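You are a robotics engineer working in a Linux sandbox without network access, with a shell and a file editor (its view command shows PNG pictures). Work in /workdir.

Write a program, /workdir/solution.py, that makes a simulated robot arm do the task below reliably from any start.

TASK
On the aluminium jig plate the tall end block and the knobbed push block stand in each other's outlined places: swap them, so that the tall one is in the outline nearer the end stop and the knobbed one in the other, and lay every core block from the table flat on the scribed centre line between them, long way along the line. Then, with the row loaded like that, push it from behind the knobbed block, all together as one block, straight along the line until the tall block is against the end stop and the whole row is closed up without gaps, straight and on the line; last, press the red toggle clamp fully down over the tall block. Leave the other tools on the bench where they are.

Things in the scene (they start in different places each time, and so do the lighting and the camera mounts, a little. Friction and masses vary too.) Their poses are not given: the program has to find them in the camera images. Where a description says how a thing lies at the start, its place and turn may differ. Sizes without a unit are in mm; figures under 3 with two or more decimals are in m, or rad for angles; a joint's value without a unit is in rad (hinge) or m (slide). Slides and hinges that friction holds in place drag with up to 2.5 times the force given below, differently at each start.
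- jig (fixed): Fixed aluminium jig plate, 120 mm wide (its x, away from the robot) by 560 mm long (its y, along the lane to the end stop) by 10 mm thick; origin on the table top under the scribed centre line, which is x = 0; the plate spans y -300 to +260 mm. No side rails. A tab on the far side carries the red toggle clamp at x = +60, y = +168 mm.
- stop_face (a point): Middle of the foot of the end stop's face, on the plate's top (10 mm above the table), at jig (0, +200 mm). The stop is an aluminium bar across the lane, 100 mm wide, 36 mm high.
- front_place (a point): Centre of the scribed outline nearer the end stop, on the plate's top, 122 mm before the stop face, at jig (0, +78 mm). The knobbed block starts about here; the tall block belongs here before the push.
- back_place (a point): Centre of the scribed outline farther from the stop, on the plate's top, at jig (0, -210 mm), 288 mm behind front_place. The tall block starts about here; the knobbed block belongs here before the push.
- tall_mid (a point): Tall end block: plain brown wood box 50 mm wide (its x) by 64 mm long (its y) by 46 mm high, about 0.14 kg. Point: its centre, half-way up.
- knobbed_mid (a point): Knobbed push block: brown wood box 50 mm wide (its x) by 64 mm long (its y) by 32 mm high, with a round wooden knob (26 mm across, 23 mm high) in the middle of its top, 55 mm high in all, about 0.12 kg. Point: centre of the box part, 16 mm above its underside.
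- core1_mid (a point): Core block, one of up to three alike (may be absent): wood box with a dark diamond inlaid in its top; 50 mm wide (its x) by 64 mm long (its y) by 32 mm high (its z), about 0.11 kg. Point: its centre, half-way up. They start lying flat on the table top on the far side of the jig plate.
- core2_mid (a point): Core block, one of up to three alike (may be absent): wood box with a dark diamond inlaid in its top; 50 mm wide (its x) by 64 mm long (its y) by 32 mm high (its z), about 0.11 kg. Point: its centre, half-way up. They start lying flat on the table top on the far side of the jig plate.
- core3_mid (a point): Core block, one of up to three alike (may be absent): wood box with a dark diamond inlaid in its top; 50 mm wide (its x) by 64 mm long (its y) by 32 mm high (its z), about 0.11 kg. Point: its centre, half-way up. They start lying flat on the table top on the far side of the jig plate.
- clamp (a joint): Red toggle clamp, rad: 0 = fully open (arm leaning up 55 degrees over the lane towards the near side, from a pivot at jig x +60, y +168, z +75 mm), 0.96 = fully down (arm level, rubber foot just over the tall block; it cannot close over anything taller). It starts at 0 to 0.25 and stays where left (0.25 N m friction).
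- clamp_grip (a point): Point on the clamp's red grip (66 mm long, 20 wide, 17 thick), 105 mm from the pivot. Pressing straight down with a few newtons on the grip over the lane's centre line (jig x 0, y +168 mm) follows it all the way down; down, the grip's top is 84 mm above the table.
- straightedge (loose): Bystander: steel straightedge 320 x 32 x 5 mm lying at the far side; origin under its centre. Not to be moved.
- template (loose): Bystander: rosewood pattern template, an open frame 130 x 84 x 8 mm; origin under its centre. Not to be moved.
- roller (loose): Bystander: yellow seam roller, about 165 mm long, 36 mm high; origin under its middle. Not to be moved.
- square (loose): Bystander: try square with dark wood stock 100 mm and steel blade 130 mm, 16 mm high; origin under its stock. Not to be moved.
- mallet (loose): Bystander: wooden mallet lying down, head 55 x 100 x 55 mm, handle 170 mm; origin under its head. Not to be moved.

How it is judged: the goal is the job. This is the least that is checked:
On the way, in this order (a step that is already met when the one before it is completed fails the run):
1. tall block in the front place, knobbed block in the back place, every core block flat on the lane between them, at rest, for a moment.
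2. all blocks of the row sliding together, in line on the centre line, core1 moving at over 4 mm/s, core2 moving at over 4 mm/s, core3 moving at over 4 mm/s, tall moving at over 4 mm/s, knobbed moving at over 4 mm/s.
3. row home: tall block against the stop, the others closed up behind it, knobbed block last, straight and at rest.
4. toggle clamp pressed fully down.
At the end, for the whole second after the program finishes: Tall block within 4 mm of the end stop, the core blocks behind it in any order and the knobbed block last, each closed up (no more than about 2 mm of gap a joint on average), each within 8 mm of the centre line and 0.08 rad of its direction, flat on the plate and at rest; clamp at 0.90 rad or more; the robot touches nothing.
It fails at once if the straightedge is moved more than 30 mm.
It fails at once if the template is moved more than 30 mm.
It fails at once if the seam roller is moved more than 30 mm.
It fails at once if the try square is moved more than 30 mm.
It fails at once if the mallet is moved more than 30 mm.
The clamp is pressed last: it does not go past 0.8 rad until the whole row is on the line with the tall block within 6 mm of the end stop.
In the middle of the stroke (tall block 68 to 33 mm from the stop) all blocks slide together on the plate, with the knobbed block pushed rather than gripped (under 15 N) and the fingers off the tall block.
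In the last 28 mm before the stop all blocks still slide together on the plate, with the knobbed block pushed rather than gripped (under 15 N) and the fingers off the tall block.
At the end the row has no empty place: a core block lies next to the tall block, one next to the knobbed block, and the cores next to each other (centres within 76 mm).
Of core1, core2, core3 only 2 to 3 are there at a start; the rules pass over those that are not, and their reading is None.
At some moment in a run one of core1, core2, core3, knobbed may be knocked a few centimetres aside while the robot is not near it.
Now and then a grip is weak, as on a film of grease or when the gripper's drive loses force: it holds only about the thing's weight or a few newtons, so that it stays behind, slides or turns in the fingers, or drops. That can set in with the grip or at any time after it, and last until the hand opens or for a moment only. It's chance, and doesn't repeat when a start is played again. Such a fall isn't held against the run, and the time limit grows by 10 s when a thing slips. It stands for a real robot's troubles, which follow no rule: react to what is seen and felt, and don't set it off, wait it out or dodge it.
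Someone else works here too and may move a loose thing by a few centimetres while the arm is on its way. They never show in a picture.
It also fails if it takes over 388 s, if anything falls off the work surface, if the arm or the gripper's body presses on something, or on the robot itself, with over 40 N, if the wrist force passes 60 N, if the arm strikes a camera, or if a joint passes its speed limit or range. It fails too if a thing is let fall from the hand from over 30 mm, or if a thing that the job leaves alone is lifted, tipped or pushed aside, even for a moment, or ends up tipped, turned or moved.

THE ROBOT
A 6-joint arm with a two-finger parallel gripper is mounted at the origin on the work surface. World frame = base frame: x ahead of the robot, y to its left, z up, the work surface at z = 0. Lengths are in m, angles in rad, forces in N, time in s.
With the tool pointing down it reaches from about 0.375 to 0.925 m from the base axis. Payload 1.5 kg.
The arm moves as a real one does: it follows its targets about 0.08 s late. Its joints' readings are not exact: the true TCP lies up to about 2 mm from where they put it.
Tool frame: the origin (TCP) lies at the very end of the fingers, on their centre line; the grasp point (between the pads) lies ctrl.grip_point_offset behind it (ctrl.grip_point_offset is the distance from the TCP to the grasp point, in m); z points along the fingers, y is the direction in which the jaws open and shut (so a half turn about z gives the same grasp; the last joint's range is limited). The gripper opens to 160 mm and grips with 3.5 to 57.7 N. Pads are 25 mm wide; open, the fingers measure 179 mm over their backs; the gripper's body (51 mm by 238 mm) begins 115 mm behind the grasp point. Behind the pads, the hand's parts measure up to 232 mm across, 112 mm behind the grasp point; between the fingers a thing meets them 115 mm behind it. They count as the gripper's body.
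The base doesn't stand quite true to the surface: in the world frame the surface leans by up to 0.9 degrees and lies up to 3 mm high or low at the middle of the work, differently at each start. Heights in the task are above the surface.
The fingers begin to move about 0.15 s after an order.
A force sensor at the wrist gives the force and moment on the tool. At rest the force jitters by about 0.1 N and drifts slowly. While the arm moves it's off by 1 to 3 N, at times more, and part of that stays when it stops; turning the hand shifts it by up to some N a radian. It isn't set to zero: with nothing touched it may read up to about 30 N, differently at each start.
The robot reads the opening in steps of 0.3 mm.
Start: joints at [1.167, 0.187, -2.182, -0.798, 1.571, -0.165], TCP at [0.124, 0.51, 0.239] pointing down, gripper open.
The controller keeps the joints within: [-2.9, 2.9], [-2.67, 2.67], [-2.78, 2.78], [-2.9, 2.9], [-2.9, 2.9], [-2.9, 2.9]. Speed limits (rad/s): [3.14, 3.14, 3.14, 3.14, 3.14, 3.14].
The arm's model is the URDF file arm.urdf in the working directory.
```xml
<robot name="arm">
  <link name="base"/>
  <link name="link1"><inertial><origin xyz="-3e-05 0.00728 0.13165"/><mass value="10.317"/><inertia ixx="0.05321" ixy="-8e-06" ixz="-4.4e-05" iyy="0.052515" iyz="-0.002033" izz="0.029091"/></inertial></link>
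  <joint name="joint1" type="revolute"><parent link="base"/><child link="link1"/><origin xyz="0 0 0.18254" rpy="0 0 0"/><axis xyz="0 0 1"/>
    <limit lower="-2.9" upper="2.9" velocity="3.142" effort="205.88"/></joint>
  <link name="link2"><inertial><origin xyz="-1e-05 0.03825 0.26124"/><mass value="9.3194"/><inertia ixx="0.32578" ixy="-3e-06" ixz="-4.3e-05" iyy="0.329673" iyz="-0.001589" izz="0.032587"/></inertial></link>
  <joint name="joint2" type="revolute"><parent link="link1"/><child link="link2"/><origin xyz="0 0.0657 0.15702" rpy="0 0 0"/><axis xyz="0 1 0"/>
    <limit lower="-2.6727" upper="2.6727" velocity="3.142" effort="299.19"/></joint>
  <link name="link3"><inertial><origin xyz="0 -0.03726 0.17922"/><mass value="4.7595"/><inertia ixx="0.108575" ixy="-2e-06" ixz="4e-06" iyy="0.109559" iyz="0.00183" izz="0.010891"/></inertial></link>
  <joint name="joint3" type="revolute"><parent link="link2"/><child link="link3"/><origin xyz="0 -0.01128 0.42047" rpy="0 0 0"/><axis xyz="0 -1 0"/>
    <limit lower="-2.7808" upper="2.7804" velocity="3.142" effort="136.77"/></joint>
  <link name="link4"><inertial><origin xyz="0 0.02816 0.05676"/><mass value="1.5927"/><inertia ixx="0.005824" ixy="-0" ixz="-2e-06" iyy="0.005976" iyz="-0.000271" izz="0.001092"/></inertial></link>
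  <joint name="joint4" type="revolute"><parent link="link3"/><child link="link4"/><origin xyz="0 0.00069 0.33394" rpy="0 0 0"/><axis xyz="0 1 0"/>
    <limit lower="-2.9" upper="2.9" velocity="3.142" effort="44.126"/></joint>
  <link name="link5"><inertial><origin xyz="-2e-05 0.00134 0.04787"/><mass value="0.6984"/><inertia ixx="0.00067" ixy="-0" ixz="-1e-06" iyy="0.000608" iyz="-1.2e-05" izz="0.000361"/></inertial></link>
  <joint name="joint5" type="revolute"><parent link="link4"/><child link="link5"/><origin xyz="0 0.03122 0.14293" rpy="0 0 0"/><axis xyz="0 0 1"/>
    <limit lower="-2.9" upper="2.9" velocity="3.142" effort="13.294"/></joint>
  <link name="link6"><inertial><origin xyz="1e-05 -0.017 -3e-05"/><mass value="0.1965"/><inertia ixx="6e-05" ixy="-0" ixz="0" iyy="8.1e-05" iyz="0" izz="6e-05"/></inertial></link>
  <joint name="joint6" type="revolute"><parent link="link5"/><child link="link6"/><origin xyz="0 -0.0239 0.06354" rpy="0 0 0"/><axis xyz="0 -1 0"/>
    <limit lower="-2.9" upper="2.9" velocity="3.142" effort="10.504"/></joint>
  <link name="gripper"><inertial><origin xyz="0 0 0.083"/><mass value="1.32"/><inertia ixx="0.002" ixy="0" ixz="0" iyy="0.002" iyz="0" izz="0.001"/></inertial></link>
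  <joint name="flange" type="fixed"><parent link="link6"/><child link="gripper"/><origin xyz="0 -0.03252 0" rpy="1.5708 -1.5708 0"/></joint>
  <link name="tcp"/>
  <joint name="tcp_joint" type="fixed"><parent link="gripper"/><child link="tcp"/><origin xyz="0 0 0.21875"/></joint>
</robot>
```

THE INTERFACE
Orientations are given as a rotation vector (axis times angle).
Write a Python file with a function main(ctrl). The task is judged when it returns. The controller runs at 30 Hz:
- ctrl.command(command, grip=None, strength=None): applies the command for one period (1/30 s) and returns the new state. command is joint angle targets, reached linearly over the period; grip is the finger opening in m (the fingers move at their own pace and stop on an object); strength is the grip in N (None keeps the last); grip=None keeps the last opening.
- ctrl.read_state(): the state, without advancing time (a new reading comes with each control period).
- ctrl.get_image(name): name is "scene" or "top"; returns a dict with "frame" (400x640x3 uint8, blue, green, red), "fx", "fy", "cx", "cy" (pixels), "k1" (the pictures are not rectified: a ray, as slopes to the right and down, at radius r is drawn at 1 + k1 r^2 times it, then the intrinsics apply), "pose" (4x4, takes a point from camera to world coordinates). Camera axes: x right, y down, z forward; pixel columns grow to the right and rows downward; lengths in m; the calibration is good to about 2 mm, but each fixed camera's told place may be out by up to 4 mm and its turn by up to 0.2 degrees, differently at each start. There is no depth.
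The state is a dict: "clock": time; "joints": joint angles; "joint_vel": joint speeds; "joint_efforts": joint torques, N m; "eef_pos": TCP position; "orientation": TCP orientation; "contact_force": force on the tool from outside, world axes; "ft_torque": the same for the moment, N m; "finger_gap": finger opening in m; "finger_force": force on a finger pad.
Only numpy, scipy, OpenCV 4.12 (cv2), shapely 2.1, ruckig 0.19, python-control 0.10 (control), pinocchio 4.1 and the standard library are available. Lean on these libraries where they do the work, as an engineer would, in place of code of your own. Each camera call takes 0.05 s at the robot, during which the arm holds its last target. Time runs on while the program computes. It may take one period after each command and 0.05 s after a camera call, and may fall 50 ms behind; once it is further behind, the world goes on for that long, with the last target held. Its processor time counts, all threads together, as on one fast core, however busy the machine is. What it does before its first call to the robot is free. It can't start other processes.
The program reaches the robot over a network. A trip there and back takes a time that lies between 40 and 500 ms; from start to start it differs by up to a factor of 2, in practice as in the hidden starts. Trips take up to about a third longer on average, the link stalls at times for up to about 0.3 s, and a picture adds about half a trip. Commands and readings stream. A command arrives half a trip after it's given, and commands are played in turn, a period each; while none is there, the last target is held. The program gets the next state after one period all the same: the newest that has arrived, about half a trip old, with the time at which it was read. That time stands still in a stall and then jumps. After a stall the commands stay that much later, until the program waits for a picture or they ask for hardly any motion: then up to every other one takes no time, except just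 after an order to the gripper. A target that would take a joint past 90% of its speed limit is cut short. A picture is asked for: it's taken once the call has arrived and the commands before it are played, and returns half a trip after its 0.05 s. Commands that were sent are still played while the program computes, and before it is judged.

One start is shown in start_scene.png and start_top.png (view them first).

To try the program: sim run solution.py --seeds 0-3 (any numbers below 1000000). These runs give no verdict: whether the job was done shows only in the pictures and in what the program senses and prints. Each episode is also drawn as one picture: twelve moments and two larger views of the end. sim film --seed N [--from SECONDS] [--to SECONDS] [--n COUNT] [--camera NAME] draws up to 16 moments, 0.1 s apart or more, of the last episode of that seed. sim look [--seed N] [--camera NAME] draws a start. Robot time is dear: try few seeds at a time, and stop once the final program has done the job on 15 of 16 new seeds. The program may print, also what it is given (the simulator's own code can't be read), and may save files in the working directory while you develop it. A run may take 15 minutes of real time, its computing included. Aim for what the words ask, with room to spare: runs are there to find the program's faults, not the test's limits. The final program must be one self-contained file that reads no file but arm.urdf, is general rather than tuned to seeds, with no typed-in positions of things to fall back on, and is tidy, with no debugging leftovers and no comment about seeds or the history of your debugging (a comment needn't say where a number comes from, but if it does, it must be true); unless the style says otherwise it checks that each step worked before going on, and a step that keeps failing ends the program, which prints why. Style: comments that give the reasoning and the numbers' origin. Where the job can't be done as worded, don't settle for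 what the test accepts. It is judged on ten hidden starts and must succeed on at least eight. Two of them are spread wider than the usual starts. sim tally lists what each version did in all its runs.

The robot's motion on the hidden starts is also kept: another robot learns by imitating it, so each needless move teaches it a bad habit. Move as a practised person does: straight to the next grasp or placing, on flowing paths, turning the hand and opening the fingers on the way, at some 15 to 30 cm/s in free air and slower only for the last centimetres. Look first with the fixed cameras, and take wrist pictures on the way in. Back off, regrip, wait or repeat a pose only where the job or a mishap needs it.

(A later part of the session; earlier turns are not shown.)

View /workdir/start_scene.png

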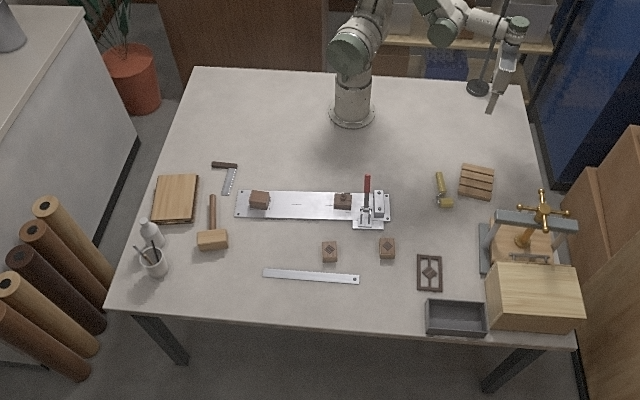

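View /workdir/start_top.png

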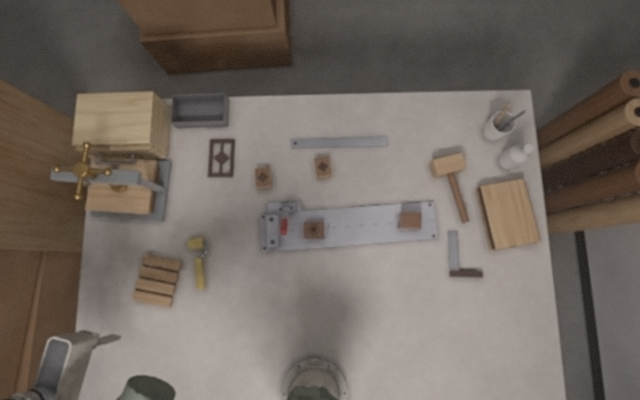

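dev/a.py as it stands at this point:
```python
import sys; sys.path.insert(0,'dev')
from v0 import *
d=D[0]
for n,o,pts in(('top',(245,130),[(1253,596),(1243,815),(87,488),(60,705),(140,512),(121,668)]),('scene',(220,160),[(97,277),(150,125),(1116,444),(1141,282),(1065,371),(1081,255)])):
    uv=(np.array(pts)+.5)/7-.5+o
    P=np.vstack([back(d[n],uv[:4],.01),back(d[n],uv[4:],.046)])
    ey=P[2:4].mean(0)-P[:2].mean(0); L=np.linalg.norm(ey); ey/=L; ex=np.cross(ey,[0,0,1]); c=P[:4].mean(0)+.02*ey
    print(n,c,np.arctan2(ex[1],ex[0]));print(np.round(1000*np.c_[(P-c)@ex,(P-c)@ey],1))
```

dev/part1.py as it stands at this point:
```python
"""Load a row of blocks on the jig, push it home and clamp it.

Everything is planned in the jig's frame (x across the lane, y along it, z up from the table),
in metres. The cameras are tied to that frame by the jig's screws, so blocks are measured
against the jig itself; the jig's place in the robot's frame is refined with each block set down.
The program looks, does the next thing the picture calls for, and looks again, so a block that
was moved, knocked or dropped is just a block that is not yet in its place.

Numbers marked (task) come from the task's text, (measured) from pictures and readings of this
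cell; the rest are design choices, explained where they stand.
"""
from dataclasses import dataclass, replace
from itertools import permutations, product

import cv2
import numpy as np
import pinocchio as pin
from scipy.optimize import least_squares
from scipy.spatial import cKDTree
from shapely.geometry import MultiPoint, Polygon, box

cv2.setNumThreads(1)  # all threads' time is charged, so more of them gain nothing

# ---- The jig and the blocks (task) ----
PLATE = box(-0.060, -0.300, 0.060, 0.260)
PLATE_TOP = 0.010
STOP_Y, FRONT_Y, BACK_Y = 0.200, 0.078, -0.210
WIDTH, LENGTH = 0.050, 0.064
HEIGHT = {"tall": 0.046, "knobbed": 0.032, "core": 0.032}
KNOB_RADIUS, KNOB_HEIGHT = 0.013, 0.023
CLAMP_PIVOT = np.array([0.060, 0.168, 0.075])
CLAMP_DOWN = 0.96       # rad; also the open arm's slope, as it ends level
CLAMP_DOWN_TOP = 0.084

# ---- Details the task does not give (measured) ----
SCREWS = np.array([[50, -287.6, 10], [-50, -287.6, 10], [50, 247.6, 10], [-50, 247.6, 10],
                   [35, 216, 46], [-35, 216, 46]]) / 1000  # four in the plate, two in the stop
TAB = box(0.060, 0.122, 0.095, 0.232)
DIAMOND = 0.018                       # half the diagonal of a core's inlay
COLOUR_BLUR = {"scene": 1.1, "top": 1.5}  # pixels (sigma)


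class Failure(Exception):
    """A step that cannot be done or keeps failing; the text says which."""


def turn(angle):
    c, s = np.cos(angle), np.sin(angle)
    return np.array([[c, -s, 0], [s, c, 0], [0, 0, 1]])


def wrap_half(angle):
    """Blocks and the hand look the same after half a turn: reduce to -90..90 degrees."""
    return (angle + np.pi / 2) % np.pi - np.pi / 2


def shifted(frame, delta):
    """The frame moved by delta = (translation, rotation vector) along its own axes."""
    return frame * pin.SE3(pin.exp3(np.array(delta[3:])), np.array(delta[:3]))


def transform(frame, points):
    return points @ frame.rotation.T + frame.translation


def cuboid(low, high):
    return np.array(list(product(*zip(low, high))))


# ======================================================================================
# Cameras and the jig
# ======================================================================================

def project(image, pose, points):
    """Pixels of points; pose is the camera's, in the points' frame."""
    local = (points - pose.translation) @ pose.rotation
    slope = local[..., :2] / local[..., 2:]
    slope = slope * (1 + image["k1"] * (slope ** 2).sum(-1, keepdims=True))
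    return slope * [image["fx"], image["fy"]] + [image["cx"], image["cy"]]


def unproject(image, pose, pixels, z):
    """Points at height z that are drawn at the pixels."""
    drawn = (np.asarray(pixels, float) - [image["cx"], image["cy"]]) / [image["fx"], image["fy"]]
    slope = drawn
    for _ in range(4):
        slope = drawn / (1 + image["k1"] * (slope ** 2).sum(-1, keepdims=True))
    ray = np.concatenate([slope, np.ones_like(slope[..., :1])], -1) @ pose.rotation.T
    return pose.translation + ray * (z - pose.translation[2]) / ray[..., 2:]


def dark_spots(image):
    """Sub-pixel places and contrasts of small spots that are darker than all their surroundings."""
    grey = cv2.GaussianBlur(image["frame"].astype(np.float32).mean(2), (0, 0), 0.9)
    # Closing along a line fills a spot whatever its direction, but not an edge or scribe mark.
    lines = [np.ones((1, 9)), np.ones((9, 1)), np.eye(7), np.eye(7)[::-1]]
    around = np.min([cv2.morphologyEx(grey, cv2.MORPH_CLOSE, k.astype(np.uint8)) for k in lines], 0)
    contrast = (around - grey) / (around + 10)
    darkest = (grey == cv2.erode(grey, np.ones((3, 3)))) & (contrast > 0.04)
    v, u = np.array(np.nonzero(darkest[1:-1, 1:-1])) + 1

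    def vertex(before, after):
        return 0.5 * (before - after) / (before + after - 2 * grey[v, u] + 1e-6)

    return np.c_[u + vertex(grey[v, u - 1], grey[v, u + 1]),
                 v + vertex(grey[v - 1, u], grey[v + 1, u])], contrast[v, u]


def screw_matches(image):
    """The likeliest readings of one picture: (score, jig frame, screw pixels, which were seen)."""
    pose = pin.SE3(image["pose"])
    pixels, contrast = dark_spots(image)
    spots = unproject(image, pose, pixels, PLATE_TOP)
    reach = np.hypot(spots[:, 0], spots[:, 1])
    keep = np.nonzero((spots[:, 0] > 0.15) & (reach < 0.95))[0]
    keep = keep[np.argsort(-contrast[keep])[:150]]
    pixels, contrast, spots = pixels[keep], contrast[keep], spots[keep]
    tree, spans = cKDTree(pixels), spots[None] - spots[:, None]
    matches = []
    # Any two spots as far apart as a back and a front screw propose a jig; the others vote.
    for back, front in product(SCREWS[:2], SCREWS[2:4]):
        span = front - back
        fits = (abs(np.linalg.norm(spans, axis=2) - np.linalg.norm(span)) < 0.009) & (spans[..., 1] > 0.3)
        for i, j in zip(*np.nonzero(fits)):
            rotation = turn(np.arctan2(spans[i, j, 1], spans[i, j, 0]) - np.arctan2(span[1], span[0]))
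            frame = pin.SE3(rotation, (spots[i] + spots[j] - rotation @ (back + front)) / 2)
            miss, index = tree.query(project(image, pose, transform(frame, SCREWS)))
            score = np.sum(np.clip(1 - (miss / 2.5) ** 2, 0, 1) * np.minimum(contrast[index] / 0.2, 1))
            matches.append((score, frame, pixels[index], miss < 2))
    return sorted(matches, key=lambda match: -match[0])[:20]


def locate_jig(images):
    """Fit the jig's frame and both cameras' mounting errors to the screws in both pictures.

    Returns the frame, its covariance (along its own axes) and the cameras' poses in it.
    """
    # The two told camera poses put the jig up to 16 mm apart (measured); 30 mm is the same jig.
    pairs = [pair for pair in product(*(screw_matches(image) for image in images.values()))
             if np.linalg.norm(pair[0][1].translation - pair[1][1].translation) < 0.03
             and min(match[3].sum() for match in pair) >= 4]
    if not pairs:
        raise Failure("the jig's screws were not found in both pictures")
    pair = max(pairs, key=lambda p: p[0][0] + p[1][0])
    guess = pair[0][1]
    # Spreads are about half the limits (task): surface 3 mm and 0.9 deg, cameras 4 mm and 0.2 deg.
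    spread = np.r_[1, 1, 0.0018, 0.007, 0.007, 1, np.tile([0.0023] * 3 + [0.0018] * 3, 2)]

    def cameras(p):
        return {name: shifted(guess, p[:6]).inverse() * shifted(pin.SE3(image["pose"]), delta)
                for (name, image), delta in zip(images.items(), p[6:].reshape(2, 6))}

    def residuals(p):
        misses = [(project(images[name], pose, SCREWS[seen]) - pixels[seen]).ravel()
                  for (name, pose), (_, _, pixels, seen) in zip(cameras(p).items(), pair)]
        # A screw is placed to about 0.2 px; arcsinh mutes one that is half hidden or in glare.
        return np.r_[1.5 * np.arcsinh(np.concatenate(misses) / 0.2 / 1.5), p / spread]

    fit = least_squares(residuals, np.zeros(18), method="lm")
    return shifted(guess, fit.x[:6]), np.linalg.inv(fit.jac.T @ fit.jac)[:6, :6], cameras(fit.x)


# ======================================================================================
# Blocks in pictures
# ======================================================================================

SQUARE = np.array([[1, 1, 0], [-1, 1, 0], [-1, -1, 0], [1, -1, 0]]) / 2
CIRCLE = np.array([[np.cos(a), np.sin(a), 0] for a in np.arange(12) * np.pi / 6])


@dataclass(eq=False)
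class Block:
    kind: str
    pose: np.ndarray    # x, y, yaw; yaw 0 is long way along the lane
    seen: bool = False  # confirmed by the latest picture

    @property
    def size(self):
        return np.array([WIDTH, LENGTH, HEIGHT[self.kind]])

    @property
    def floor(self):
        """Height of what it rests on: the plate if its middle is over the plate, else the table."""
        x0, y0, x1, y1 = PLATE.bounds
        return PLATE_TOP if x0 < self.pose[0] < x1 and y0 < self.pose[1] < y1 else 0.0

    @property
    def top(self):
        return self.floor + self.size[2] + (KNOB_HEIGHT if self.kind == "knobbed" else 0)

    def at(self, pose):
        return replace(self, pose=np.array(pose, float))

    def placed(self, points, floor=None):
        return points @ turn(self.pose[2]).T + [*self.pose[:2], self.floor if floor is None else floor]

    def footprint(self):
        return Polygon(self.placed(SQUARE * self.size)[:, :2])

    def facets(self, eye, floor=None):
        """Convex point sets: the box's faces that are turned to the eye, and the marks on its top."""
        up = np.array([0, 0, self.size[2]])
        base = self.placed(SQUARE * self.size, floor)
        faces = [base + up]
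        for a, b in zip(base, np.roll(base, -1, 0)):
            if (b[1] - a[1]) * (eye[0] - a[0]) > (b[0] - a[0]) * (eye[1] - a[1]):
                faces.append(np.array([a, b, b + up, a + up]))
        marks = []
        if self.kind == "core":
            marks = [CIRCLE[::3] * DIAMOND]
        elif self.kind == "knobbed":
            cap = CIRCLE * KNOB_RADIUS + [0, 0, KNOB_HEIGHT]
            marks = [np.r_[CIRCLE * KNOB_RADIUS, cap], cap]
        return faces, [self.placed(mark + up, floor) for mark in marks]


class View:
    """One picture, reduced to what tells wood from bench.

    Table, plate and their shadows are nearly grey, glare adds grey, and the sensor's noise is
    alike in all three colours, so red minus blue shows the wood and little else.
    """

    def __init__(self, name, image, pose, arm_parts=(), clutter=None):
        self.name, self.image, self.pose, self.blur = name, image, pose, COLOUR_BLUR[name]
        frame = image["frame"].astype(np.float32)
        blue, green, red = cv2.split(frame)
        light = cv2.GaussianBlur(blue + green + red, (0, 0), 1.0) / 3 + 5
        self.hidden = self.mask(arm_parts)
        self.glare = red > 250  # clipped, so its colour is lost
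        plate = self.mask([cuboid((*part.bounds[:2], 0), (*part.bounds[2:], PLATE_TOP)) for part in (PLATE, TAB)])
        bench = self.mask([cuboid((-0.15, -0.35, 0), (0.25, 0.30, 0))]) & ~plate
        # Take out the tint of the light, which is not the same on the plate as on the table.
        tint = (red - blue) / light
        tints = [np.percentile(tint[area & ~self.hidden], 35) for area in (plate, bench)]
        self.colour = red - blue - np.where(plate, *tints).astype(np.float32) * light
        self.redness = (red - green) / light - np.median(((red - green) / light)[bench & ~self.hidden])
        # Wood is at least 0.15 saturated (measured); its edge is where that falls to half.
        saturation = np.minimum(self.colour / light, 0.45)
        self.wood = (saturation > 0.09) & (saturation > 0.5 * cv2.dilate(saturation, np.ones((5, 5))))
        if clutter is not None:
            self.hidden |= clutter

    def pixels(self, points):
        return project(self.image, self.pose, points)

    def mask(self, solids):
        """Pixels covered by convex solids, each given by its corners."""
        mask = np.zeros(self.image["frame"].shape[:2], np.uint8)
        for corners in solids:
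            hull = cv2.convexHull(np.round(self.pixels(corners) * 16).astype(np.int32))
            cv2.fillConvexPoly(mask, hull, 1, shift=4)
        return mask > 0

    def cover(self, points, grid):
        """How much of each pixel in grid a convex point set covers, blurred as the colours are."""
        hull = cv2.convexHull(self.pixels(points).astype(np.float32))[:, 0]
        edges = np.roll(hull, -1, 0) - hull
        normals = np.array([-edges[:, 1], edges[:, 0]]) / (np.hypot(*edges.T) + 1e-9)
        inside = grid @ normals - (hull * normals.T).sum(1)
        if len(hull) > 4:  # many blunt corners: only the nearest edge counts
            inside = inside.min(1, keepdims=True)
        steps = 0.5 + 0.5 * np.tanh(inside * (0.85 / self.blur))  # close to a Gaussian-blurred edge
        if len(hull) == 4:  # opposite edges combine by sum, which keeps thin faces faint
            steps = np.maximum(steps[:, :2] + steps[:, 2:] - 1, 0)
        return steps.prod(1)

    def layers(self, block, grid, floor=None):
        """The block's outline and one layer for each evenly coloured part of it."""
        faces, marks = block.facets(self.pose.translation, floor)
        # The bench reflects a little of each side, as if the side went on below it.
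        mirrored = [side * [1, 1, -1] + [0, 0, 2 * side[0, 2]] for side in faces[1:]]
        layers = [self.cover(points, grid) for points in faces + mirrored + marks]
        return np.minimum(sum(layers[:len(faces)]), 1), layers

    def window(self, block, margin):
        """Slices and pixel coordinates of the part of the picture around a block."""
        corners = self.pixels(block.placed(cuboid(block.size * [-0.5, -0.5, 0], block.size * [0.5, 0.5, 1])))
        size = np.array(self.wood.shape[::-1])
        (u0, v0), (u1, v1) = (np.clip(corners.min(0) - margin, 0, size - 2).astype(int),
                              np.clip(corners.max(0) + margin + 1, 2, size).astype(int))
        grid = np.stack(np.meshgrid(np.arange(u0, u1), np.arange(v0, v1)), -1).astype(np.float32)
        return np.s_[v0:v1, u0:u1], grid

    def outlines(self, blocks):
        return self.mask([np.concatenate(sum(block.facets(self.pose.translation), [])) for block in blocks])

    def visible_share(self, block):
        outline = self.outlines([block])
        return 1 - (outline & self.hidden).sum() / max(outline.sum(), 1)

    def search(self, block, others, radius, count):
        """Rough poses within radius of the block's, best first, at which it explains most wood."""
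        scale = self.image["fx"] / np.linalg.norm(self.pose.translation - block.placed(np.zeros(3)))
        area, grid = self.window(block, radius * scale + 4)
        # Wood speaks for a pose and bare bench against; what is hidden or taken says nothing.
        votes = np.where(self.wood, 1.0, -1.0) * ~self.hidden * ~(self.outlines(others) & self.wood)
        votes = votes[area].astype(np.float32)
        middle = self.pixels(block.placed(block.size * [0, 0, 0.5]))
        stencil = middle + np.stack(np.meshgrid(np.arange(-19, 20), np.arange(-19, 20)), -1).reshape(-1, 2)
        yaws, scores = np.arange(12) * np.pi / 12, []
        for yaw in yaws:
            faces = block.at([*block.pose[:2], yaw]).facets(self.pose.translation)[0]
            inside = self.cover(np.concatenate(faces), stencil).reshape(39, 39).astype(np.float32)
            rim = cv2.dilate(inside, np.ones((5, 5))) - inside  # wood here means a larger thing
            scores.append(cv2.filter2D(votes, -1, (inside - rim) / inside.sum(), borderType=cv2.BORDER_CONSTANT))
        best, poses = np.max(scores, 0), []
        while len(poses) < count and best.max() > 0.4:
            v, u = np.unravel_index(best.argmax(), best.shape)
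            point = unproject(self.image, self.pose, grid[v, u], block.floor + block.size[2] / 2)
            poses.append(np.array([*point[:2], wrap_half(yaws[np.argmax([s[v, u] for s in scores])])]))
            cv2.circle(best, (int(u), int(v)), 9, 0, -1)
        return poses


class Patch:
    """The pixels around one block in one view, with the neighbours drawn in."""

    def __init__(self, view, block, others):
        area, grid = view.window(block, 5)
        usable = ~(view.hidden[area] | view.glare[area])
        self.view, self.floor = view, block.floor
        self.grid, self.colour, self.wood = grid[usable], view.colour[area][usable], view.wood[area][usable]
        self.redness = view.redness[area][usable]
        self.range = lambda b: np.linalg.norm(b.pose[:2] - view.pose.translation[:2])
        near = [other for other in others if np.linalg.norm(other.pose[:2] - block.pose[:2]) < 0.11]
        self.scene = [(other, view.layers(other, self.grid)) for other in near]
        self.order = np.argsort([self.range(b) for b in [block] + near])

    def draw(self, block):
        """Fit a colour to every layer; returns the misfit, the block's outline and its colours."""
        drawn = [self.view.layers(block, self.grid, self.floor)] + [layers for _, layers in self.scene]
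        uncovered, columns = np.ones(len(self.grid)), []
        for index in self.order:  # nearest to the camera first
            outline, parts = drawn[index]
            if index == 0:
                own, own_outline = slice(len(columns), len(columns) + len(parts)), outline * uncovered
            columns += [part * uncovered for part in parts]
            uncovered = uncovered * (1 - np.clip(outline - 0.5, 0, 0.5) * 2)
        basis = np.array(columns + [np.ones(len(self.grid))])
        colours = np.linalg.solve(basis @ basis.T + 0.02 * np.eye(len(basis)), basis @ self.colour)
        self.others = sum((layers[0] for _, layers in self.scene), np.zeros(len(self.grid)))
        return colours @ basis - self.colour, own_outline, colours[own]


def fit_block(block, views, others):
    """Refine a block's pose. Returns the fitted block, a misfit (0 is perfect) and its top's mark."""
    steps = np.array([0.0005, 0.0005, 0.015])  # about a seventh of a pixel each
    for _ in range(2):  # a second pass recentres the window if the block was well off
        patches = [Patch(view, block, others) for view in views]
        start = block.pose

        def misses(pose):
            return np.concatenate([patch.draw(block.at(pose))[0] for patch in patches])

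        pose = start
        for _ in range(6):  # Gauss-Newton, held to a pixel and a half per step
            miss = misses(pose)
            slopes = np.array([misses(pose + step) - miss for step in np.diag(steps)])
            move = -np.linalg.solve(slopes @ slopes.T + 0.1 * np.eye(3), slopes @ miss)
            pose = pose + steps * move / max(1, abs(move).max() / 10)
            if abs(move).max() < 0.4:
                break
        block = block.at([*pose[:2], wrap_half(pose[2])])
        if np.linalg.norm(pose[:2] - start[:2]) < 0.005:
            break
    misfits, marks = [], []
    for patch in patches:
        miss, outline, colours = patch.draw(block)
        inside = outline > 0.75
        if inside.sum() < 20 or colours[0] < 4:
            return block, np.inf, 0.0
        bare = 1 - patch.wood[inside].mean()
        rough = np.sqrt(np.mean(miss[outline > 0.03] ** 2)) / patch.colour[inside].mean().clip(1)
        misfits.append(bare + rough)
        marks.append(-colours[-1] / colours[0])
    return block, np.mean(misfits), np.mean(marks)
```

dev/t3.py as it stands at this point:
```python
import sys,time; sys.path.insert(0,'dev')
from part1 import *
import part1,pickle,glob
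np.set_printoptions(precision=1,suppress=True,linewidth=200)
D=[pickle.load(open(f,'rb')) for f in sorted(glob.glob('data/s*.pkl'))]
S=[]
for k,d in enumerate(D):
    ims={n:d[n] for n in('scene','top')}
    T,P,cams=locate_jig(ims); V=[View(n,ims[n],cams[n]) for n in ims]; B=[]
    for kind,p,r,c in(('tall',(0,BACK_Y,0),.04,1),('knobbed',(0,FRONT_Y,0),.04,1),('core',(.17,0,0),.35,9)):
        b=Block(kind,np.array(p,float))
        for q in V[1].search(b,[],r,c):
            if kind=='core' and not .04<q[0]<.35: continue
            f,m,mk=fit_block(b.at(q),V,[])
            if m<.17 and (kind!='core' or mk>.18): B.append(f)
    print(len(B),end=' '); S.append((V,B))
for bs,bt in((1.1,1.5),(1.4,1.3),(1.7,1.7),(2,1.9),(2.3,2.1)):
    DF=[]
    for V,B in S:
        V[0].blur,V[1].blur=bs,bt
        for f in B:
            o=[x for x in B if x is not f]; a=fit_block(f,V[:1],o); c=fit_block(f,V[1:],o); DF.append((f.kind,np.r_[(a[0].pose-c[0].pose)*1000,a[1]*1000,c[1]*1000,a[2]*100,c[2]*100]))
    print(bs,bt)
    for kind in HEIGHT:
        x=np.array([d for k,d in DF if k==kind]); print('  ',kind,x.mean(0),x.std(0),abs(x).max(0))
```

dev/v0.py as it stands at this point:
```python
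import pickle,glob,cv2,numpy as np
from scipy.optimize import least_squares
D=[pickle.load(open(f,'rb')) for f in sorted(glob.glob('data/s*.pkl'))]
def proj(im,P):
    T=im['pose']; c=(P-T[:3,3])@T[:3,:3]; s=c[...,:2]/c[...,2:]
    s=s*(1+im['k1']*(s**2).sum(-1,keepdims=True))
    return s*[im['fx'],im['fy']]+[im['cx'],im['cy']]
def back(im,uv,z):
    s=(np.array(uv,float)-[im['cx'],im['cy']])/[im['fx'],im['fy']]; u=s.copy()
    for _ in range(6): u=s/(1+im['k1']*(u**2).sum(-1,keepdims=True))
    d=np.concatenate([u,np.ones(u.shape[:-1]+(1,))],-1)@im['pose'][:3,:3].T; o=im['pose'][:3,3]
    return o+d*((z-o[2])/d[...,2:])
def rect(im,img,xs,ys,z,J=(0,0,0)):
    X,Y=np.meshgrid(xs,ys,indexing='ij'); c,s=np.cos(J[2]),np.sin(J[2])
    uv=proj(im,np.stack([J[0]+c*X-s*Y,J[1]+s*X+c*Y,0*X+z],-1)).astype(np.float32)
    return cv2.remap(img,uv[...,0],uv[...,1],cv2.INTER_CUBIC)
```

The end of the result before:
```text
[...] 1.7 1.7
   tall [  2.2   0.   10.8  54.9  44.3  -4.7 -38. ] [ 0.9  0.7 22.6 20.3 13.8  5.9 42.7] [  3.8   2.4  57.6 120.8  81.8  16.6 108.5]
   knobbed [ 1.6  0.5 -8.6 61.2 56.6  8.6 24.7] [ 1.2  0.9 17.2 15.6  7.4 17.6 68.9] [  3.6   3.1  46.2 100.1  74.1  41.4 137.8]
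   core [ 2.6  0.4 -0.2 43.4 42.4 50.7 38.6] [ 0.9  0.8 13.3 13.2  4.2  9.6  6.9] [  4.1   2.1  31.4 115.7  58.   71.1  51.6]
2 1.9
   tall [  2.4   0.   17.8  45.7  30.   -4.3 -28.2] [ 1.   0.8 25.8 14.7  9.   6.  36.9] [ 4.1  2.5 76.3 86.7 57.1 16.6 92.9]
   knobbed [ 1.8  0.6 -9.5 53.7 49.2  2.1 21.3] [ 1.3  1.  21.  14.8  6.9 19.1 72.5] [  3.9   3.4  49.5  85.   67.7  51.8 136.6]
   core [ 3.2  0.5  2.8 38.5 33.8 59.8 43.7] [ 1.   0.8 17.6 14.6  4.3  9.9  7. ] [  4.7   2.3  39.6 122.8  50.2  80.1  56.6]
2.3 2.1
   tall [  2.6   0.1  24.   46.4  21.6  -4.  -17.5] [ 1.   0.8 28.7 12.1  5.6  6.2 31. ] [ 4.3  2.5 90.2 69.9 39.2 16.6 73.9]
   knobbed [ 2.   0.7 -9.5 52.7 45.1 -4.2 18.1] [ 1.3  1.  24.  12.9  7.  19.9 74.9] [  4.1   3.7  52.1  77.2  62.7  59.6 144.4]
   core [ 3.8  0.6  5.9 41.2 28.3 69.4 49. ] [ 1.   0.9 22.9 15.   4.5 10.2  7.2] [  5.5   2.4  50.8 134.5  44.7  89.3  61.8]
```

```bash
cd /workdir; python - <<'E'
s=open('dev/part1.py').read()
s=s.replace('{"scene": 1.1, "top": 1.5}','{"scene": 1.9, "top": 2.0}')
s=s.replace("        self.glare =","        self.grey = np.log(green + red + 30)\n        self.glare =")
s+='''

def sharpen(block, view, others):
    """Correct a colour fit with the brightness edges of the block's top, which are far sharper."""
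    steps = np.array([0.001, 0.001, 0.02])
    across, along = np.arange(-3, 3.01, 0.25), np.linspace(0.15, 0.85, 8)

    def edge_points(pose):
        faces, marks = block.at(pose).facets(view.pose.translation, block.floor)
        rings = [view.pixels(ring) for ring in faces[:1] + marks if len(ring) == 4]
        starts, ends = np.concatenate(rings), np.concatenate([np.roll(ring, -1, 0) for ring in rings])
        return starts[:, None] + along[:, None] * (ends - starts)[:, None]

    points = edge_points(block.pose)
    tangents = points[:, -1] - points[:, 0]
    normals = (tangents[:, ::-1] * [1, -1] / np.linalg.norm(tangents, axis=1, keepdims=True))[:, None]
    # How far each half edge moves across itself, in pixels, for a step in x, y and yaw.
    rates = np.array([((edge_points(block.pose + step) - points) * normals).sum(2).reshape(-1, 4).mean(1)
                      for step in np.diag(steps)])
    rays = (points[:, :, None] + across[:, None] * normals[:, :, None]).reshape(-1, len(across), 2)
    rays = rays.astype(np.float32)
    profiles = cv2.remap(view.grey, rays, None, cv2.INTER_CUBIC).reshape(-1, 4, len(across)).mean(1)
    clear = cv2.remap(view.hidden.astype(np.uint8), rays, None, cv2.INTER_NEAREST).reshape(len(profiles), -1).max(1) == 0
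    strengths = abs(gaussian_filter1d(profiles, 2, order=1, mode="nearest"))
    strengths /= strengths.max(1, keepdims=True) + 0.015  # each clear edge has about one vote
    trials = np.stack(np.meshgrid(*[np.arange(-5, 5.01, 0.5)] * 2, np.arange(-4, 4.01, 0.5)), -1).reshape(-1, 3)
    votes = sum(np.interp(trials @ rate, across, strength)
                for rate, strength in zip(rates.T[clear], strengths[clear]))
    weights = np.exp(4 * (votes - np.max(votes)) - 0.5 * ((trials / [3, 2, 2]) ** 2).sum(1))
    return block.at(block.pose + steps * (weights @ trials) / weights.sum())
'''
s=s.replace("from scipy.optimize","from scipy.ndimage import gaussian_filter1d\nfrom scipy.optimize")
open('dev/part1.py','w').write(s)
s=open('dev/t3.py').read()
s=s[:s.index('for bs,bt')]+'''
DF=[]
for V,B in S:
    for f in B:
        o=[x for x in B if x is not f]; a=fit_block(f,V[:1],o)[0]; c=fit_block(f,V[1:],o)[0]; t=time.time(); a2=sharpen(a,V[0],o); t=time.time()-t; c2=sharpen(c,V[1],o)
        DF.append((f.kind,np.r_[a.pose-a2.pose,c.pose-a2.pose,c2.pose-a2.pose,t]*1000))
print()
for kind in HEIGHT:
    x=np.array([d for k,d in DF if k==kind]); print('  ',kind,x.mean(0),x.std(0),abs(x).max(0),sep='\\n      ')
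'''
open('dev/t3.py','w').write(s)
E
OMP_NUM_THREADS=1 python dev/t3.py
```

```text
4 4 4 5 5 4 4 5 4 5 5 4 5 4 4 4 4 4 4 4 5 5 6 4 
  
      tall
      [  0.6   0.6   3.7  -1.9   0.6 -12.1  -1.8   0.2 -10.3   1.4]
      [ 1.2  0.9  9.1  1.4  1.1 21.6  1.7  1.2 20.5  0.1]
      [ 3.9  2.3 20.   3.9  2.8 61.1  5.3  3.  53.6  1.7]
  
      knobbed
      [-0.8  0.2 -1.5 -2.6 -0.4  6.6 -2.4 -0.3  8.   1.6]
      [ 1.   0.8  9.   1.2  1.  18.4  1.6  1.2 19.3  0.2]
      [ 2.2  2.3 22.   4.6  2.8 39.3  5.8  2.3 42.   2.1]
  
      core
      [ 0.9  0.5  2.7 -1.8 -0.3  1.9 -0.9 -0.4  3.4  2. ]
      [ 1.   0.7  9.3  2.7  1.6 17.9  2.3  1.6 18.4  0.2]
      [ 3.9  2.2 29.4 11.4  8.6 65.  10.4  9.8 69.   2.6]
```

```bash
cd /workdir; cat > solution.py <<'E'
"""Load a row of blocks on the jig, push it home and clamp it.

Everything is planned in the jig's frame (x across the lane, y along it, z up from the table),
in metres. The cameras are tied to that frame by the jig's screws, so blocks are measured
against the jig itself; the jig's place in the robot's frame is refined with each block set down.
The program looks, does the next thing the picture calls for, and looks again, so a block that
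was moved, knocked or dropped is just a block that is not yet in its place.

Numbers marked (task) come from the task's text, (measured) from pictures and readings of this
cell; the rest are design choices, explained where they stand.
"""
from collections import Counter
from dataclasses import dataclass, replace
from itertools import product

import cv2
import numpy as np
import pinocchio as pin
import ruckig
import shapely
from scipy.ndimage import gaussian_filter1d
from scipy.optimize import least_squares
from scipy.spatial import cKDTree
from shapely.geometry import Polygon, box

cv2.setNumThreads(1)  # all threads' time is charged, so more of them gain nothing

# ---- The jig and the blocks (task) ----
PLATE = box(-0.060, -0.300, 0.060, 0.260)
PLATE_TOP = 0.010
STOP_Y, FRONT_Y, BACK_Y = 0.200, 0.078, -0.210
WIDTH, LENGTH = 0.050, 0.064
HEIGHT = {"tall": 0.046, "knobbed": 0.032, "core": 0.032}
KNOB_RADIUS, KNOB_HEIGHT = 0.013, 0.023
CLAMP_PIVOT = np.array([0.060, 0.168, 0.075])
CLAMP_DOWN = 0.96       # rad; also the open arm's slope, as it ends level
CLAMP_DOWN_TOP = 0.084
MALLET_TOP = 0.055      # the highest of the loose tools

# ---- Details the task does not give (measured) ----
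SCREWS = np.array([[50, -287.6, 10], [-50, -287.6, 10], [50, 247.6, 10], [-50, 247.6, 10],
                   [35, 216, 46], [-35, 216, 46]]) / 1000  # four in the plate, two in the stop
TAB = box(0.060, 0.122, 0.095, 0.232)
STOP = (-0.050, STOP_Y, 0.0), (0.050, 0.232, 0.046)         # opposite corners
CLAMP_POST = (0.045, 0.140, 0.0), (0.092, 0.192, 0.090)
CLAMP_GRIP = (0.062, 0.128)  # from and to, along the arm from the pivot
DIAMOND = 0.018              # half the diagonal of a core's inlay
COLOUR_BLUR = 1.9            # pixels (sigma); brightness is much sharper than colour

# ---- The hand (task; the fingers' section is rounded up from 25 x 9.5 mm at the pads) ----
PERIOD = 1 / 30
PAD_WIDTH = 0.025
FINGER = np.array([0.012, 0.028])  # along the jaws' travel, and across it
BODY = np.array([0.238, 0.051])
BODY_ABOVE_TIPS = 0.123

# ---- How it moves ----
SPEED = 0.28          # m/s in free air
GRIP_FORCE = 14.0     # N: ten times a block's weight, yet a jammed block slides before the wrist's limit
GRIP_HEIGHT = 0.014   # fingertips above a block's underside: full pads on it, clear of flat tools
CLEARANCE = 0.012     # kept from everything while travelling
# The arm is stiff (16 N/mm) and news of a contact takes 0.35 s to act on (both measured), so
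# contacts are made at a creep, and the target never gets far ahead of the reported position.
CREEP, CREEP_LEAD = 0.005, 0.0018
TRIES = 6             # handlings of one block before giving up

UP = np.array([0, 0, 1.0, 0])  # hand poses are (x, y, z, yaw); at yaw 0 the jaws close across the lane
ALONG = np.array([0, 1.0, 0, 0])


class Failure(Exception):
    """A step that cannot be done or keeps failing; the text says which."""


class Mishap(Exception):
    """Something unexpected was felt; the step is given up and the scene looked at afresh."""


def turn(angle):
    c, s = np.cos(angle), np.sin(angle)
    return np.array([[c, -s, 0], [s, c, 0], [0, 0, 1]])


def wrap_half(angle):
    """Blocks and the hand look the same after half a turn: reduce to -90..90 degrees."""
    return (angle + np.pi / 2) % np.pi - np.pi / 2


def shifted(frame, delta):
    """The frame moved by delta = (translation, rotation vector) along its own axes."""
    return frame * pin.SE3(pin.exp3(np.array(delta[3:])), np.array(delta[:3]))


def transform(frame, points):
    return points @ frame.rotation.T + frame.translation


def cuboid(low, high):
    return np.array(list(product(*zip(low, high))))


def clamp_arm(angle, start, end):
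    """Corners of a stretch of the clamp's arm, 20 wide and 17 thick (task), at a joint angle."""
    corners = cuboid((-end, -0.010, -0.0085), (-start, 0.010, 0.0085))
    return corners @ pin.exp3(np.array([0, CLAMP_DOWN - angle, 0])).T + CLAMP_PIVOT


# ======================================================================================
# Cameras and the jig
# ======================================================================================

def project(image, pose, points):
    """Pixels of points; pose is the camera's, in the points' frame."""
    local = (points - pose.translation) @ pose.rotation
    slope = local[..., :2] / local[..., 2:]
    slope = slope * (1 + image["k1"] * (slope ** 2).sum(-1, keepdims=True))
    return slope * [image["fx"], image["fy"]] + [image["cx"], image["cy"]]


def unproject(image, pose, pixels, z):
    """Points at height z that are drawn at the pixels."""
    drawn = (np.asarray(pixels, float) - [image["cx"], image["cy"]]) / [image["fx"], image["fy"]]
    slope = drawn
    for _ in range(4):
        slope = drawn / (1 + image["k1"] * (slope ** 2).sum(-1, keepdims=True))
    ray = np.concatenate([slope, np.ones_like(slope[..., :1])], -1) @ pose.rotation.T
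    return pose.translation + ray * (z - pose.translation[2]) / ray[..., 2:]


def dark_spots(image):
    """Sub-pixel places and contrasts of small spots that are darker than all their surroundings."""
    grey = cv2.GaussianBlur(image["frame"].astype(np.float32).mean(2), (0, 0), 0.9)
    # Closing along a line fills a spot whatever its direction, but not an edge or scribe mark.
    lines = [np.ones((1, 9)), np.ones((9, 1)), np.eye(7), np.eye(7)[::-1]]
    around = np.min([cv2.morphologyEx(grey, cv2.MORPH_CLOSE, k.astype(np.uint8)) for k in lines], 0)
    contrast = (around - grey) / (around + 10)
    darkest = (grey == cv2.erode(grey, np.ones((3, 3)))) & (contrast > 0.04)
    v, u = np.array(np.nonzero(darkest[1:-1, 1:-1])) + 1

    def vertex(before, after):
        return 0.5 * (before - after) / (before + after - 2 * grey[v, u] + 1e-6)

    return np.c_[u + vertex(grey[v, u - 1], grey[v, u + 1]),
                 v + vertex(grey[v - 1, u], grey[v + 1, u])], contrast[v, u]


def screw_matches(image):
    """The likeliest readings of one picture: (score, jig frame, screw pixels, which were seen)."""
    pose = pin.SE3(image["pose"])
    pixels, contrast = dark_spots(image)
    spots = unproject(image, pose, pixels, PLATE_TOP)
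    keep = np.nonzero((spots[:, 0] > 0.15) & (np.hypot(spots[:, 0], spots[:, 1]) < 0.95))[0]  # in reach
    keep = keep[np.argsort(-contrast[keep])[:200]]
    pixels, contrast, spots = pixels[keep], contrast[keep], spots[keep]
    tree, spans = cKDTree(pixels), spots[None] - spots[:, None]
    matches = []
    # Any two spots as far apart as a back and a front screw propose a jig; the others vote.
    for back, front in product(SCREWS[:2], SCREWS[2:4]):
        span = front - back
        fits = (abs(np.linalg.norm(spans, axis=2) - np.linalg.norm(span)) < 0.009) & (spans[..., 1] > 0.3)
        for i, j in zip(*np.nonzero(fits)):
            rotation = turn(np.arctan2(spans[i, j, 1], spans[i, j, 0]) - np.arctan2(span[1], span[0]))
            frame = pin.SE3(rotation, (spots[i] + spots[j] - rotation @ (back + front)) / 2)
            miss, index = tree.query(project(image, pose, transform(frame, SCREWS)))
            score = np.sum(np.clip(1 - (miss / 2.5) ** 2, 0, 1) * np.minimum(contrast[index] / 0.2, 1))
            matches.append((score, frame, pixels[index], miss < 2))
    return sorted(matches, key=lambda match: -match[0])[:20]


def locate_jig(images):
    """Fit the jig's frame and both cameras' mounting errors to the screws in both pictures.

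    Returns the frame, its covariance (along its own axes) and the cameras' poses in it.
    """
    # The two told camera poses put the jig up to 16 mm apart (measured); 30 mm is the same jig.
    pairs = [pair for pair in product(*(screw_matches(image) for image in images.values()))
             if np.linalg.norm(pair[0][1].translation - pair[1][1].translation) < 0.03
             and min(match[3].sum() for match in pair) >= 4]
    if not pairs:
        raise Failure("the jig's screws were not found in both pictures")
    pair = max(pairs, key=lambda p: p[0][0] + p[1][0])
    guess = pair[0][1]
    # Spreads are about half the limits (task): surface 3 mm and 0.9 deg, cameras 4 mm and 0.2 deg.
    spread = np.r_[1, 1, 0.0018, 0.007, 0.007, 1, np.tile([0.0023] * 3 + [0.0018] * 3, 2)]

    def cameras(p):
        return {name: shifted(guess, p[:6]).inverse() * shifted(pin.SE3(image["pose"]), delta)
                for (name, image), delta in zip(images.items(), p[6:].reshape(2, 6))}

    def residuals(p):
        misses = [(project(images[name], pose, SCREWS[seen]) - pixels[seen]).ravel()
                  for (name, pose), (_, _, pixels, seen) in zip(cameras(p).items(), pair)]
        # A screw is placed to about 0.2 px; arcsinh mutes one that is half hidden or in glare.
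        return np.r_[1.5 * np.arcsinh(np.concatenate(misses) / 0.2 / 1.5), p / spread]

    fit = least_squares(residuals, np.zeros(18), method="lm")
    return shifted(guess, fit.x[:6]), np.linalg.inv(fit.jac.T @ fit.jac)[:6, :6], cameras(fit.x)


# ======================================================================================
# Blocks in pictures
# ======================================================================================

SQUARE = np.array([[1, 1, 0], [-1, 1, 0], [-1, -1, 0], [1, -1, 0]]) / 2
CIRCLE = np.array([[np.cos(a), np.sin(a), 0] for a in np.arange(12) * np.pi / 6])
GOOD_FIT = 0.2  # misfit limit


@dataclass(eq=False)
class Block:
    kind: str
    pose: np.ndarray   # x, y, yaw; yaw 0 is long way along the lane
    seen: bool = True  # measured in the latest picture

    @property
    def size(self):
        return np.array([WIDTH, LENGTH, HEIGHT[self.kind]])

    @property
    def floor(self):
        """Height of what it rests on: the plate if its middle is over the plate, else the table."""
        x0, y0, x1, y1 = PLATE.bounds
        return PLATE_TOP if x0 < self.pose[0] < x1 and y0 < self.pose[1] < y1 else 0.0

    @property
    def top(self):
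        return self.floor + self.size[2] + (KNOB_HEIGHT if self.kind == "knobbed" else 0)

    def at(self, pose):
        return replace(self, pose=np.array(pose, float))

    def placed(self, points, floor=None):
        return points @ turn(self.pose[2]).T + [*self.pose[:2], self.floor if floor is None else floor]

    def footprint(self):
        return Polygon(self.placed(SQUARE * self.size)[:, :2])

    def is_at(self, pose, across, along, turned):
        miss = self.pose - pose
        return abs(miss[0]) < across and abs(miss[1]) < along and abs(wrap_half(miss[2])) < turned

    def facets(self, eye, floor=None):
        """Convex point sets: the box's faces that are turned to the eye, and the marks on its top."""
        up = np.array([0, 0, self.size[2]])
        base = self.placed(SQUARE * self.size, floor)
        faces = [base + up]
        for a, b in zip(base, base[[1, 2, 3, 0]]):
            if (b[1] - a[1]) * (eye[0] - a[0]) > (b[0] - a[0]) * (eye[1] - a[1]):
                faces.append(np.array([a, b, b + up, a + up]))
        marks = []
        if self.kind == "core":
            marks = [CIRCLE[::3] * DIAMOND]
        elif self.kind == "knobbed":
            cap = CIRCLE * KNOB_RADIUS + [0, 0, KNOB_HEIGHT]
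            marks = [np.r_[CIRCLE * KNOB_RADIUS, cap], cap]
        return faces, [self.placed(mark + up, floor) for mark in marks]


class View:
    """One picture, reduced to what tells wood from bench.

    Table, plate and their shadows are nearly grey, glare adds grey, and the sensor's noise is
    alike in all three colours, so red minus blue shows the wood and little else.
    """

    def __init__(self, image, pose, in_the_way):
        self.image, self.pose = image, pose
        blue, green, red = cv2.split(image["frame"].astype(np.float32))
        light = cv2.GaussianBlur(blue + green + red, (0, 0), 1.0) / 3 + 5
        self.grey = np.log(green + red + 30)
        self.glare = red > 250  # clipped, so its colour is lost
        self.hidden = self.mask(in_the_way)
        plate = self.mask([cuboid((*part.bounds[:2], 0), (*part.bounds[2:], PLATE_TOP)) for part in (PLATE, TAB)])
        bench = self.mask([cuboid((-0.15, -0.35, 0), (0.25, 0.30, 0))]) & ~plate

        def untinted(colour):  # the light's tint is not the same on the plate as on the table
            tints = [np.percentile(colour[area] / light[area], 35) for area in (plate, bench)]
            return colour - np.where(plate, *tints).astype(np.float32) * light

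        self.colour, self.redness = untinted(red - blue), untinted(red - green)
        # Even wood in glare is over 0.09 saturated; its edge is where the saturation has halved.
        self.saturation = np.minimum(self.colour / light, 0.45)
        self.wood = self.saturation > np.maximum(0.09, 0.5 * cv2.dilate(self.saturation, np.ones((5, 5))))

    def pixels(self, points):
        return project(self.image, self.pose, points)

    def mask(self, solids):
        """Pixels covered by convex solids, each given by its corners."""
        mask = np.zeros(self.image["frame"].shape[:2], np.uint8)
        for corners in solids:
            hull = cv2.convexHull(np.round(self.pixels(corners) * 16).astype(np.int32))
            cv2.fillConvexPoly(mask, hull, 1, shift=4)
        return mask > 0

    def outlines(self, blocks):
        return self.mask([np.concatenate(sum(block.facets(self.pose.translation), [])) for block in blocks])

    def visible_share(self, block):
        outline = self.outlines([block])
        return np.count_nonzero(outline & ~self.hidden) / max(np.count_nonzero(outline), 1)

    def cover(self, points, grid):
        """How much of each pixel in grid a convex point set covers, blurred as the colours are."""
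        hull = cv2.convexHull(self.pixels(points).astype(np.float32))[:, 0]
        edges = np.concatenate([hull[1:], hull[:1]]) - hull
        normals = np.array([-edges[:, 1], edges[:, 0]]) / (np.hypot(*edges.T) + 1e-9)
        inside = normals.T @ grid.T - (hull * normals.T).sum(1)[:, None]
        if len(hull) > 4:  # many blunt corners: only the nearest edge counts
            inside = inside.min(0, keepdims=True)
        steps = 0.5 + 0.5 * np.tanh(inside * (0.85 / COLOUR_BLUR))  # close to a Gaussian-blurred edge
        if len(hull) == 4:  # opposite edges combine by sum, which keeps thin faces faint
            steps = np.maximum(steps[:2] + steps[2:] - 1, 0)
        return steps.prod(0)

    def layers(self, block, grid, floor=None):
        """The block's outline and one layer for each evenly coloured part of it."""
        faces, marks = block.facets(self.pose.translation, floor)
        # The bench throws back a little of each side's colour, as if the side went on below it.
        mirrored = [side * [1, 1, -1] + [0, 0, 2 * side[0, 2]] for side in faces[1:]]
        layers = [self.cover(points, grid) for points in faces + mirrored + marks]
        return np.minimum(sum(layers[:len(faces)]), 1), layers

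    def window(self, points, margin):
        """Slices and pixel coordinates of the part of the picture around some points."""
        corners, size = self.pixels(points), np.array(self.wood.shape[::-1])
        u0, v0 = np.clip(corners.min(0) - margin, 0, size - 2).astype(int)
        u1, v1 = np.clip(corners.max(0) + margin + 1, 2, size).astype(int)
        return np.s_[v0:v1, u0:u1], np.stack(np.meshgrid(np.arange(u0, u1), np.arange(v0, v1)), -1).astype(np.float32)

    def search(self, block, others, span, count):
        """Rough poses within span (x, y) of the block's, best first, at which it explains most wood."""
        middle = np.array([*block.pose[:2], block.floor + block.size[2] / 2])
        area, grid = self.window(middle + SQUARE * [2 * span[0], 2 * span[1], 0], 16)
        # Wood speaks for a pose and bare bench against; what is hidden or taken says nothing.
        silent = self.hidden | (self.outlines(others) & self.wood)
        votes = (np.where(self.wood[area], 1, -1) * ~silent[area]).astype(np.float32)
        stencil = self.pixels(middle) + np.mgrid[-19:20, -19:20].T.reshape(-1, 2)
        yaws, scores = np.arange(12) * np.pi / 12, []
        for yaw in yaws:
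            faces = block.at([*block.pose[:2], yaw]).facets(self.pose.translation)[0]
            inside = (self.cover(np.concatenate(faces), stencil) > 0.5).reshape(39, 39).astype(np.float32)
            rim = cv2.dilate(inside, np.ones((5, 5))) - inside  # wood here means a larger thing
            scores.append(cv2.filter2D(votes, -1, (inside - 0.7 * rim) / inside.sum(), borderType=cv2.BORDER_CONSTANT))
        best, poses = np.max(scores, 0), []
        while len(poses) < count and best.max() > 0.3:
            v, u = np.unravel_index(best.argmax(), best.shape)
            point = unproject(self.image, self.pose, grid[v, u], middle[2])
            if np.all(abs(point - middle)[:2] < span):
                poses.append(np.array([*point[:2], wrap_half(yaws[np.argmax([s[v, u] for s in scores])])]))
            cv2.circle(best, (int(u), int(v)), 9, 0, -1)
        return poses

    def clamp_angle(self):
        """The angle at which the drawn grip best covers the picture's red."""
        area, grid = self.window(np.concatenate([clamp_arm(a, *CLAMP_GRIP) for a in (0, 0.5, CLAMP_DOWN)]), 6)
        red = np.maximum(self.redness[area] - 0.7 * self.colour[area], 0).ravel()  # wood gives about 0
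        angles = np.arange(0, 1.1, 0.02)
        covers = np.array([self.cover(clamp_arm(a, *CLAMP_GRIP), grid.reshape(-1, 2)) for a in angles])
        return angles[np.argmax(covers @ red / np.linalg.norm(covers, axis=1))]


class Patch:
    """The pixels around one block in one view, with its neighbours drawn in."""

    def __init__(self, view, block, others):
        area, grid = view.window(np.concatenate(block.facets(view.pose.translation)[0]), 5)
        usable = ~(view.hidden[area] | view.glare[area])
        self.view, self.floor, self.grid = view, block.floor, grid[usable]
        self.colour, self.redness, self.wood = (a[area][usable] for a in (view.colour, view.redness, view.wood))
        near = [other for other in others if np.linalg.norm(other.pose[:2] - block.pose[:2]) < 0.11]
        self.neighbours = [view.layers(other, self.grid) for other in near]
        self.order = np.argsort([np.linalg.norm(b.pose[:2] - view.pose.translation[:2]) for b in [block] + near])

    def draw(self, block):
        """Fit a colour to every layer; returns the pixels' errors, the block's outline and colours."""
        drawn = [self.view.layers(block, self.grid, self.floor)] + self.neighbours
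        uncovered, columns = np.ones(len(self.grid)), []
        for index in self.order:  # nearest to the camera first, hiding what is behind it
            outline, parts = drawn[index]
            if index == 0:
                own = slice(len(columns), len(columns) + len(parts))
            columns += [part * uncovered for part in parts]
            uncovered = uncovered * np.minimum(2 - 2 * outline, 1)
        basis = np.array(columns + [np.ones(len(self.grid))])
        colours = np.linalg.solve(basis @ basis.T + 0.02 * np.eye(len(basis)), basis @ self.colour)
        return colours @ basis - self.colour, drawn[0][0], colours[own]


@dataclass
class Fit:
    block: Block
    misfit: float = np.inf  # share of the outline that is not wood, plus the relative colour error
    mark: float = 0.0       # how much weaker the colour of the mark on top is than the top's
    hue: float = 0.0        # (red - green) / (red - blue)


def fit_block(block, views, others):
    """Move a drawn block until its colours match the pictures'."""
    steps = np.array([0.0005, 0.0005, 0.015])  # about a seventh of a pixel each
    for _ in range(2):  # a second pass recentres the window if the block was well off
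        patches = [Patch(view, block, others) for view in views]
        pose = start = block.pose

        def errors(trial):
            return np.concatenate([patch.draw(block.at(trial))[0] for patch in patches])

        for _ in range(6):  # Gauss-Newton, held to a pixel and a half per step
            error = errors(pose)
            slopes = np.array([errors(pose + step) - error for step in np.diag(steps)])
            move = -np.linalg.solve(slopes @ slopes.T + 0.1 * np.eye(3), slopes @ error)
            pose = pose + steps * move / max(1, abs(move).max() / 10)
            if abs(move).max() < 0.7:
                break
        block = block.at([*pose[:2], wrap_half(pose[2])])
        if np.linalg.norm(pose[:2] - start[:2]) < 0.005:
            break
    grades = []
    for patch in patches:
        error, outline, colours = patch.draw(block)
        inside = outline > 0.65
        strength = patch.colour[inside].mean() if inside.sum() >= 20 else 0
        if min(strength, colours[0]) < 4:
            return Fit(block)
        rough = np.sqrt(np.mean(error[outline > 0.03] ** 2)) / strength
        grades.append([1 - patch.wood[inside].mean() + rough, -colours[-1] / colours[0],
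                       patch.redness[inside].mean() / strength])
    return Fit(block, *np.mean(grades, 0))


def sharpen(block, view):
    """Correct a colour fit with the brightness edges of the block's top and inlay."""
    steps = np.array([0.001, 0.001, 0.02])
    across, along = np.arange(-3, 3.01, 0.25), np.linspace(0.15, 0.85, 8)

    def edge_points(pose):
        faces, marks = block.at(pose).facets(view.pose.translation, block.floor)
        rings = [view.pixels(ring) for ring in faces[:1] + marks if len(ring) == 4]
        starts, ends = np.concatenate(rings), np.concatenate([np.roll(ring, -1, 0) for ring in rings])
        return starts[:, None] + along[:, None] * (ends - starts)[:, None]

    points = edge_points(block.pose)
    tangents = points[:, -1] - points[:, 0]
    normals = (tangents[:, ::-1] * [1, -1] / np.linalg.norm(tangents, axis=1, keepdims=True))[:, None]
    # How far each half edge moves across itself, in pixels, for a step in x, y and yaw.
    rates = np.array([((edge_points(block.pose + step) - points) * normals).sum(2).reshape(-1, 4).mean(1)
                      for step in np.diag(steps)]).T
    rays = (points[:, :, None] + across[:, None] * normals[:, :, None]).astype(np.float32).reshape(-1, len(across), 2)
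    profiles = cv2.remap(view.grey, rays, None, cv2.INTER_CUBIC).reshape(-1, 4, len(across)).mean(1)
    hidden = cv2.remap(view.hidden.astype(np.uint8), rays, None, cv2.INTER_NEAREST).reshape(len(rates), -1).any(1)
    strengths = abs(gaussian_filter1d(profiles, 2, order=1, mode="nearest"))
    strengths /= strengths.max(1, keepdims=True) + 0.015  # each clear half edge has about one vote
    trials = np.mgrid[-5:5.1:0.5, -5:5.1:0.5, -4:4.1:0.5].reshape(3, -1).T
    votes = sum(np.interp(trials @ rate, across, strength) for rate, strength in zip(rates[~hidden], strengths[~hidden]))
    # Where edges are faint the colour fit stands; it is good to about 2 mm and 0.03 rad.
    weights = np.exp(4 * (votes - np.max(votes)) - 0.5 * ((trials / [2, 1.5, 1.5]) ** 2).sum(1))
    return block.pose + steps * (weights @ trials) / weights.sum()


def find_blocks(scene, top):
    """All blocks at the start: the two end blocks near their outlines, the cores beyond the plate."""
    blocks = []
    for kind, y in (("tall", BACK_Y), ("knobbed", FRONT_Y)):
        block = Block(kind, np.array([0, y, 0]))
        fits = [fit_block(block.at(pose), [scene, top], []) for pose in top.search(block, [], (0.06, 0.07), 1)]
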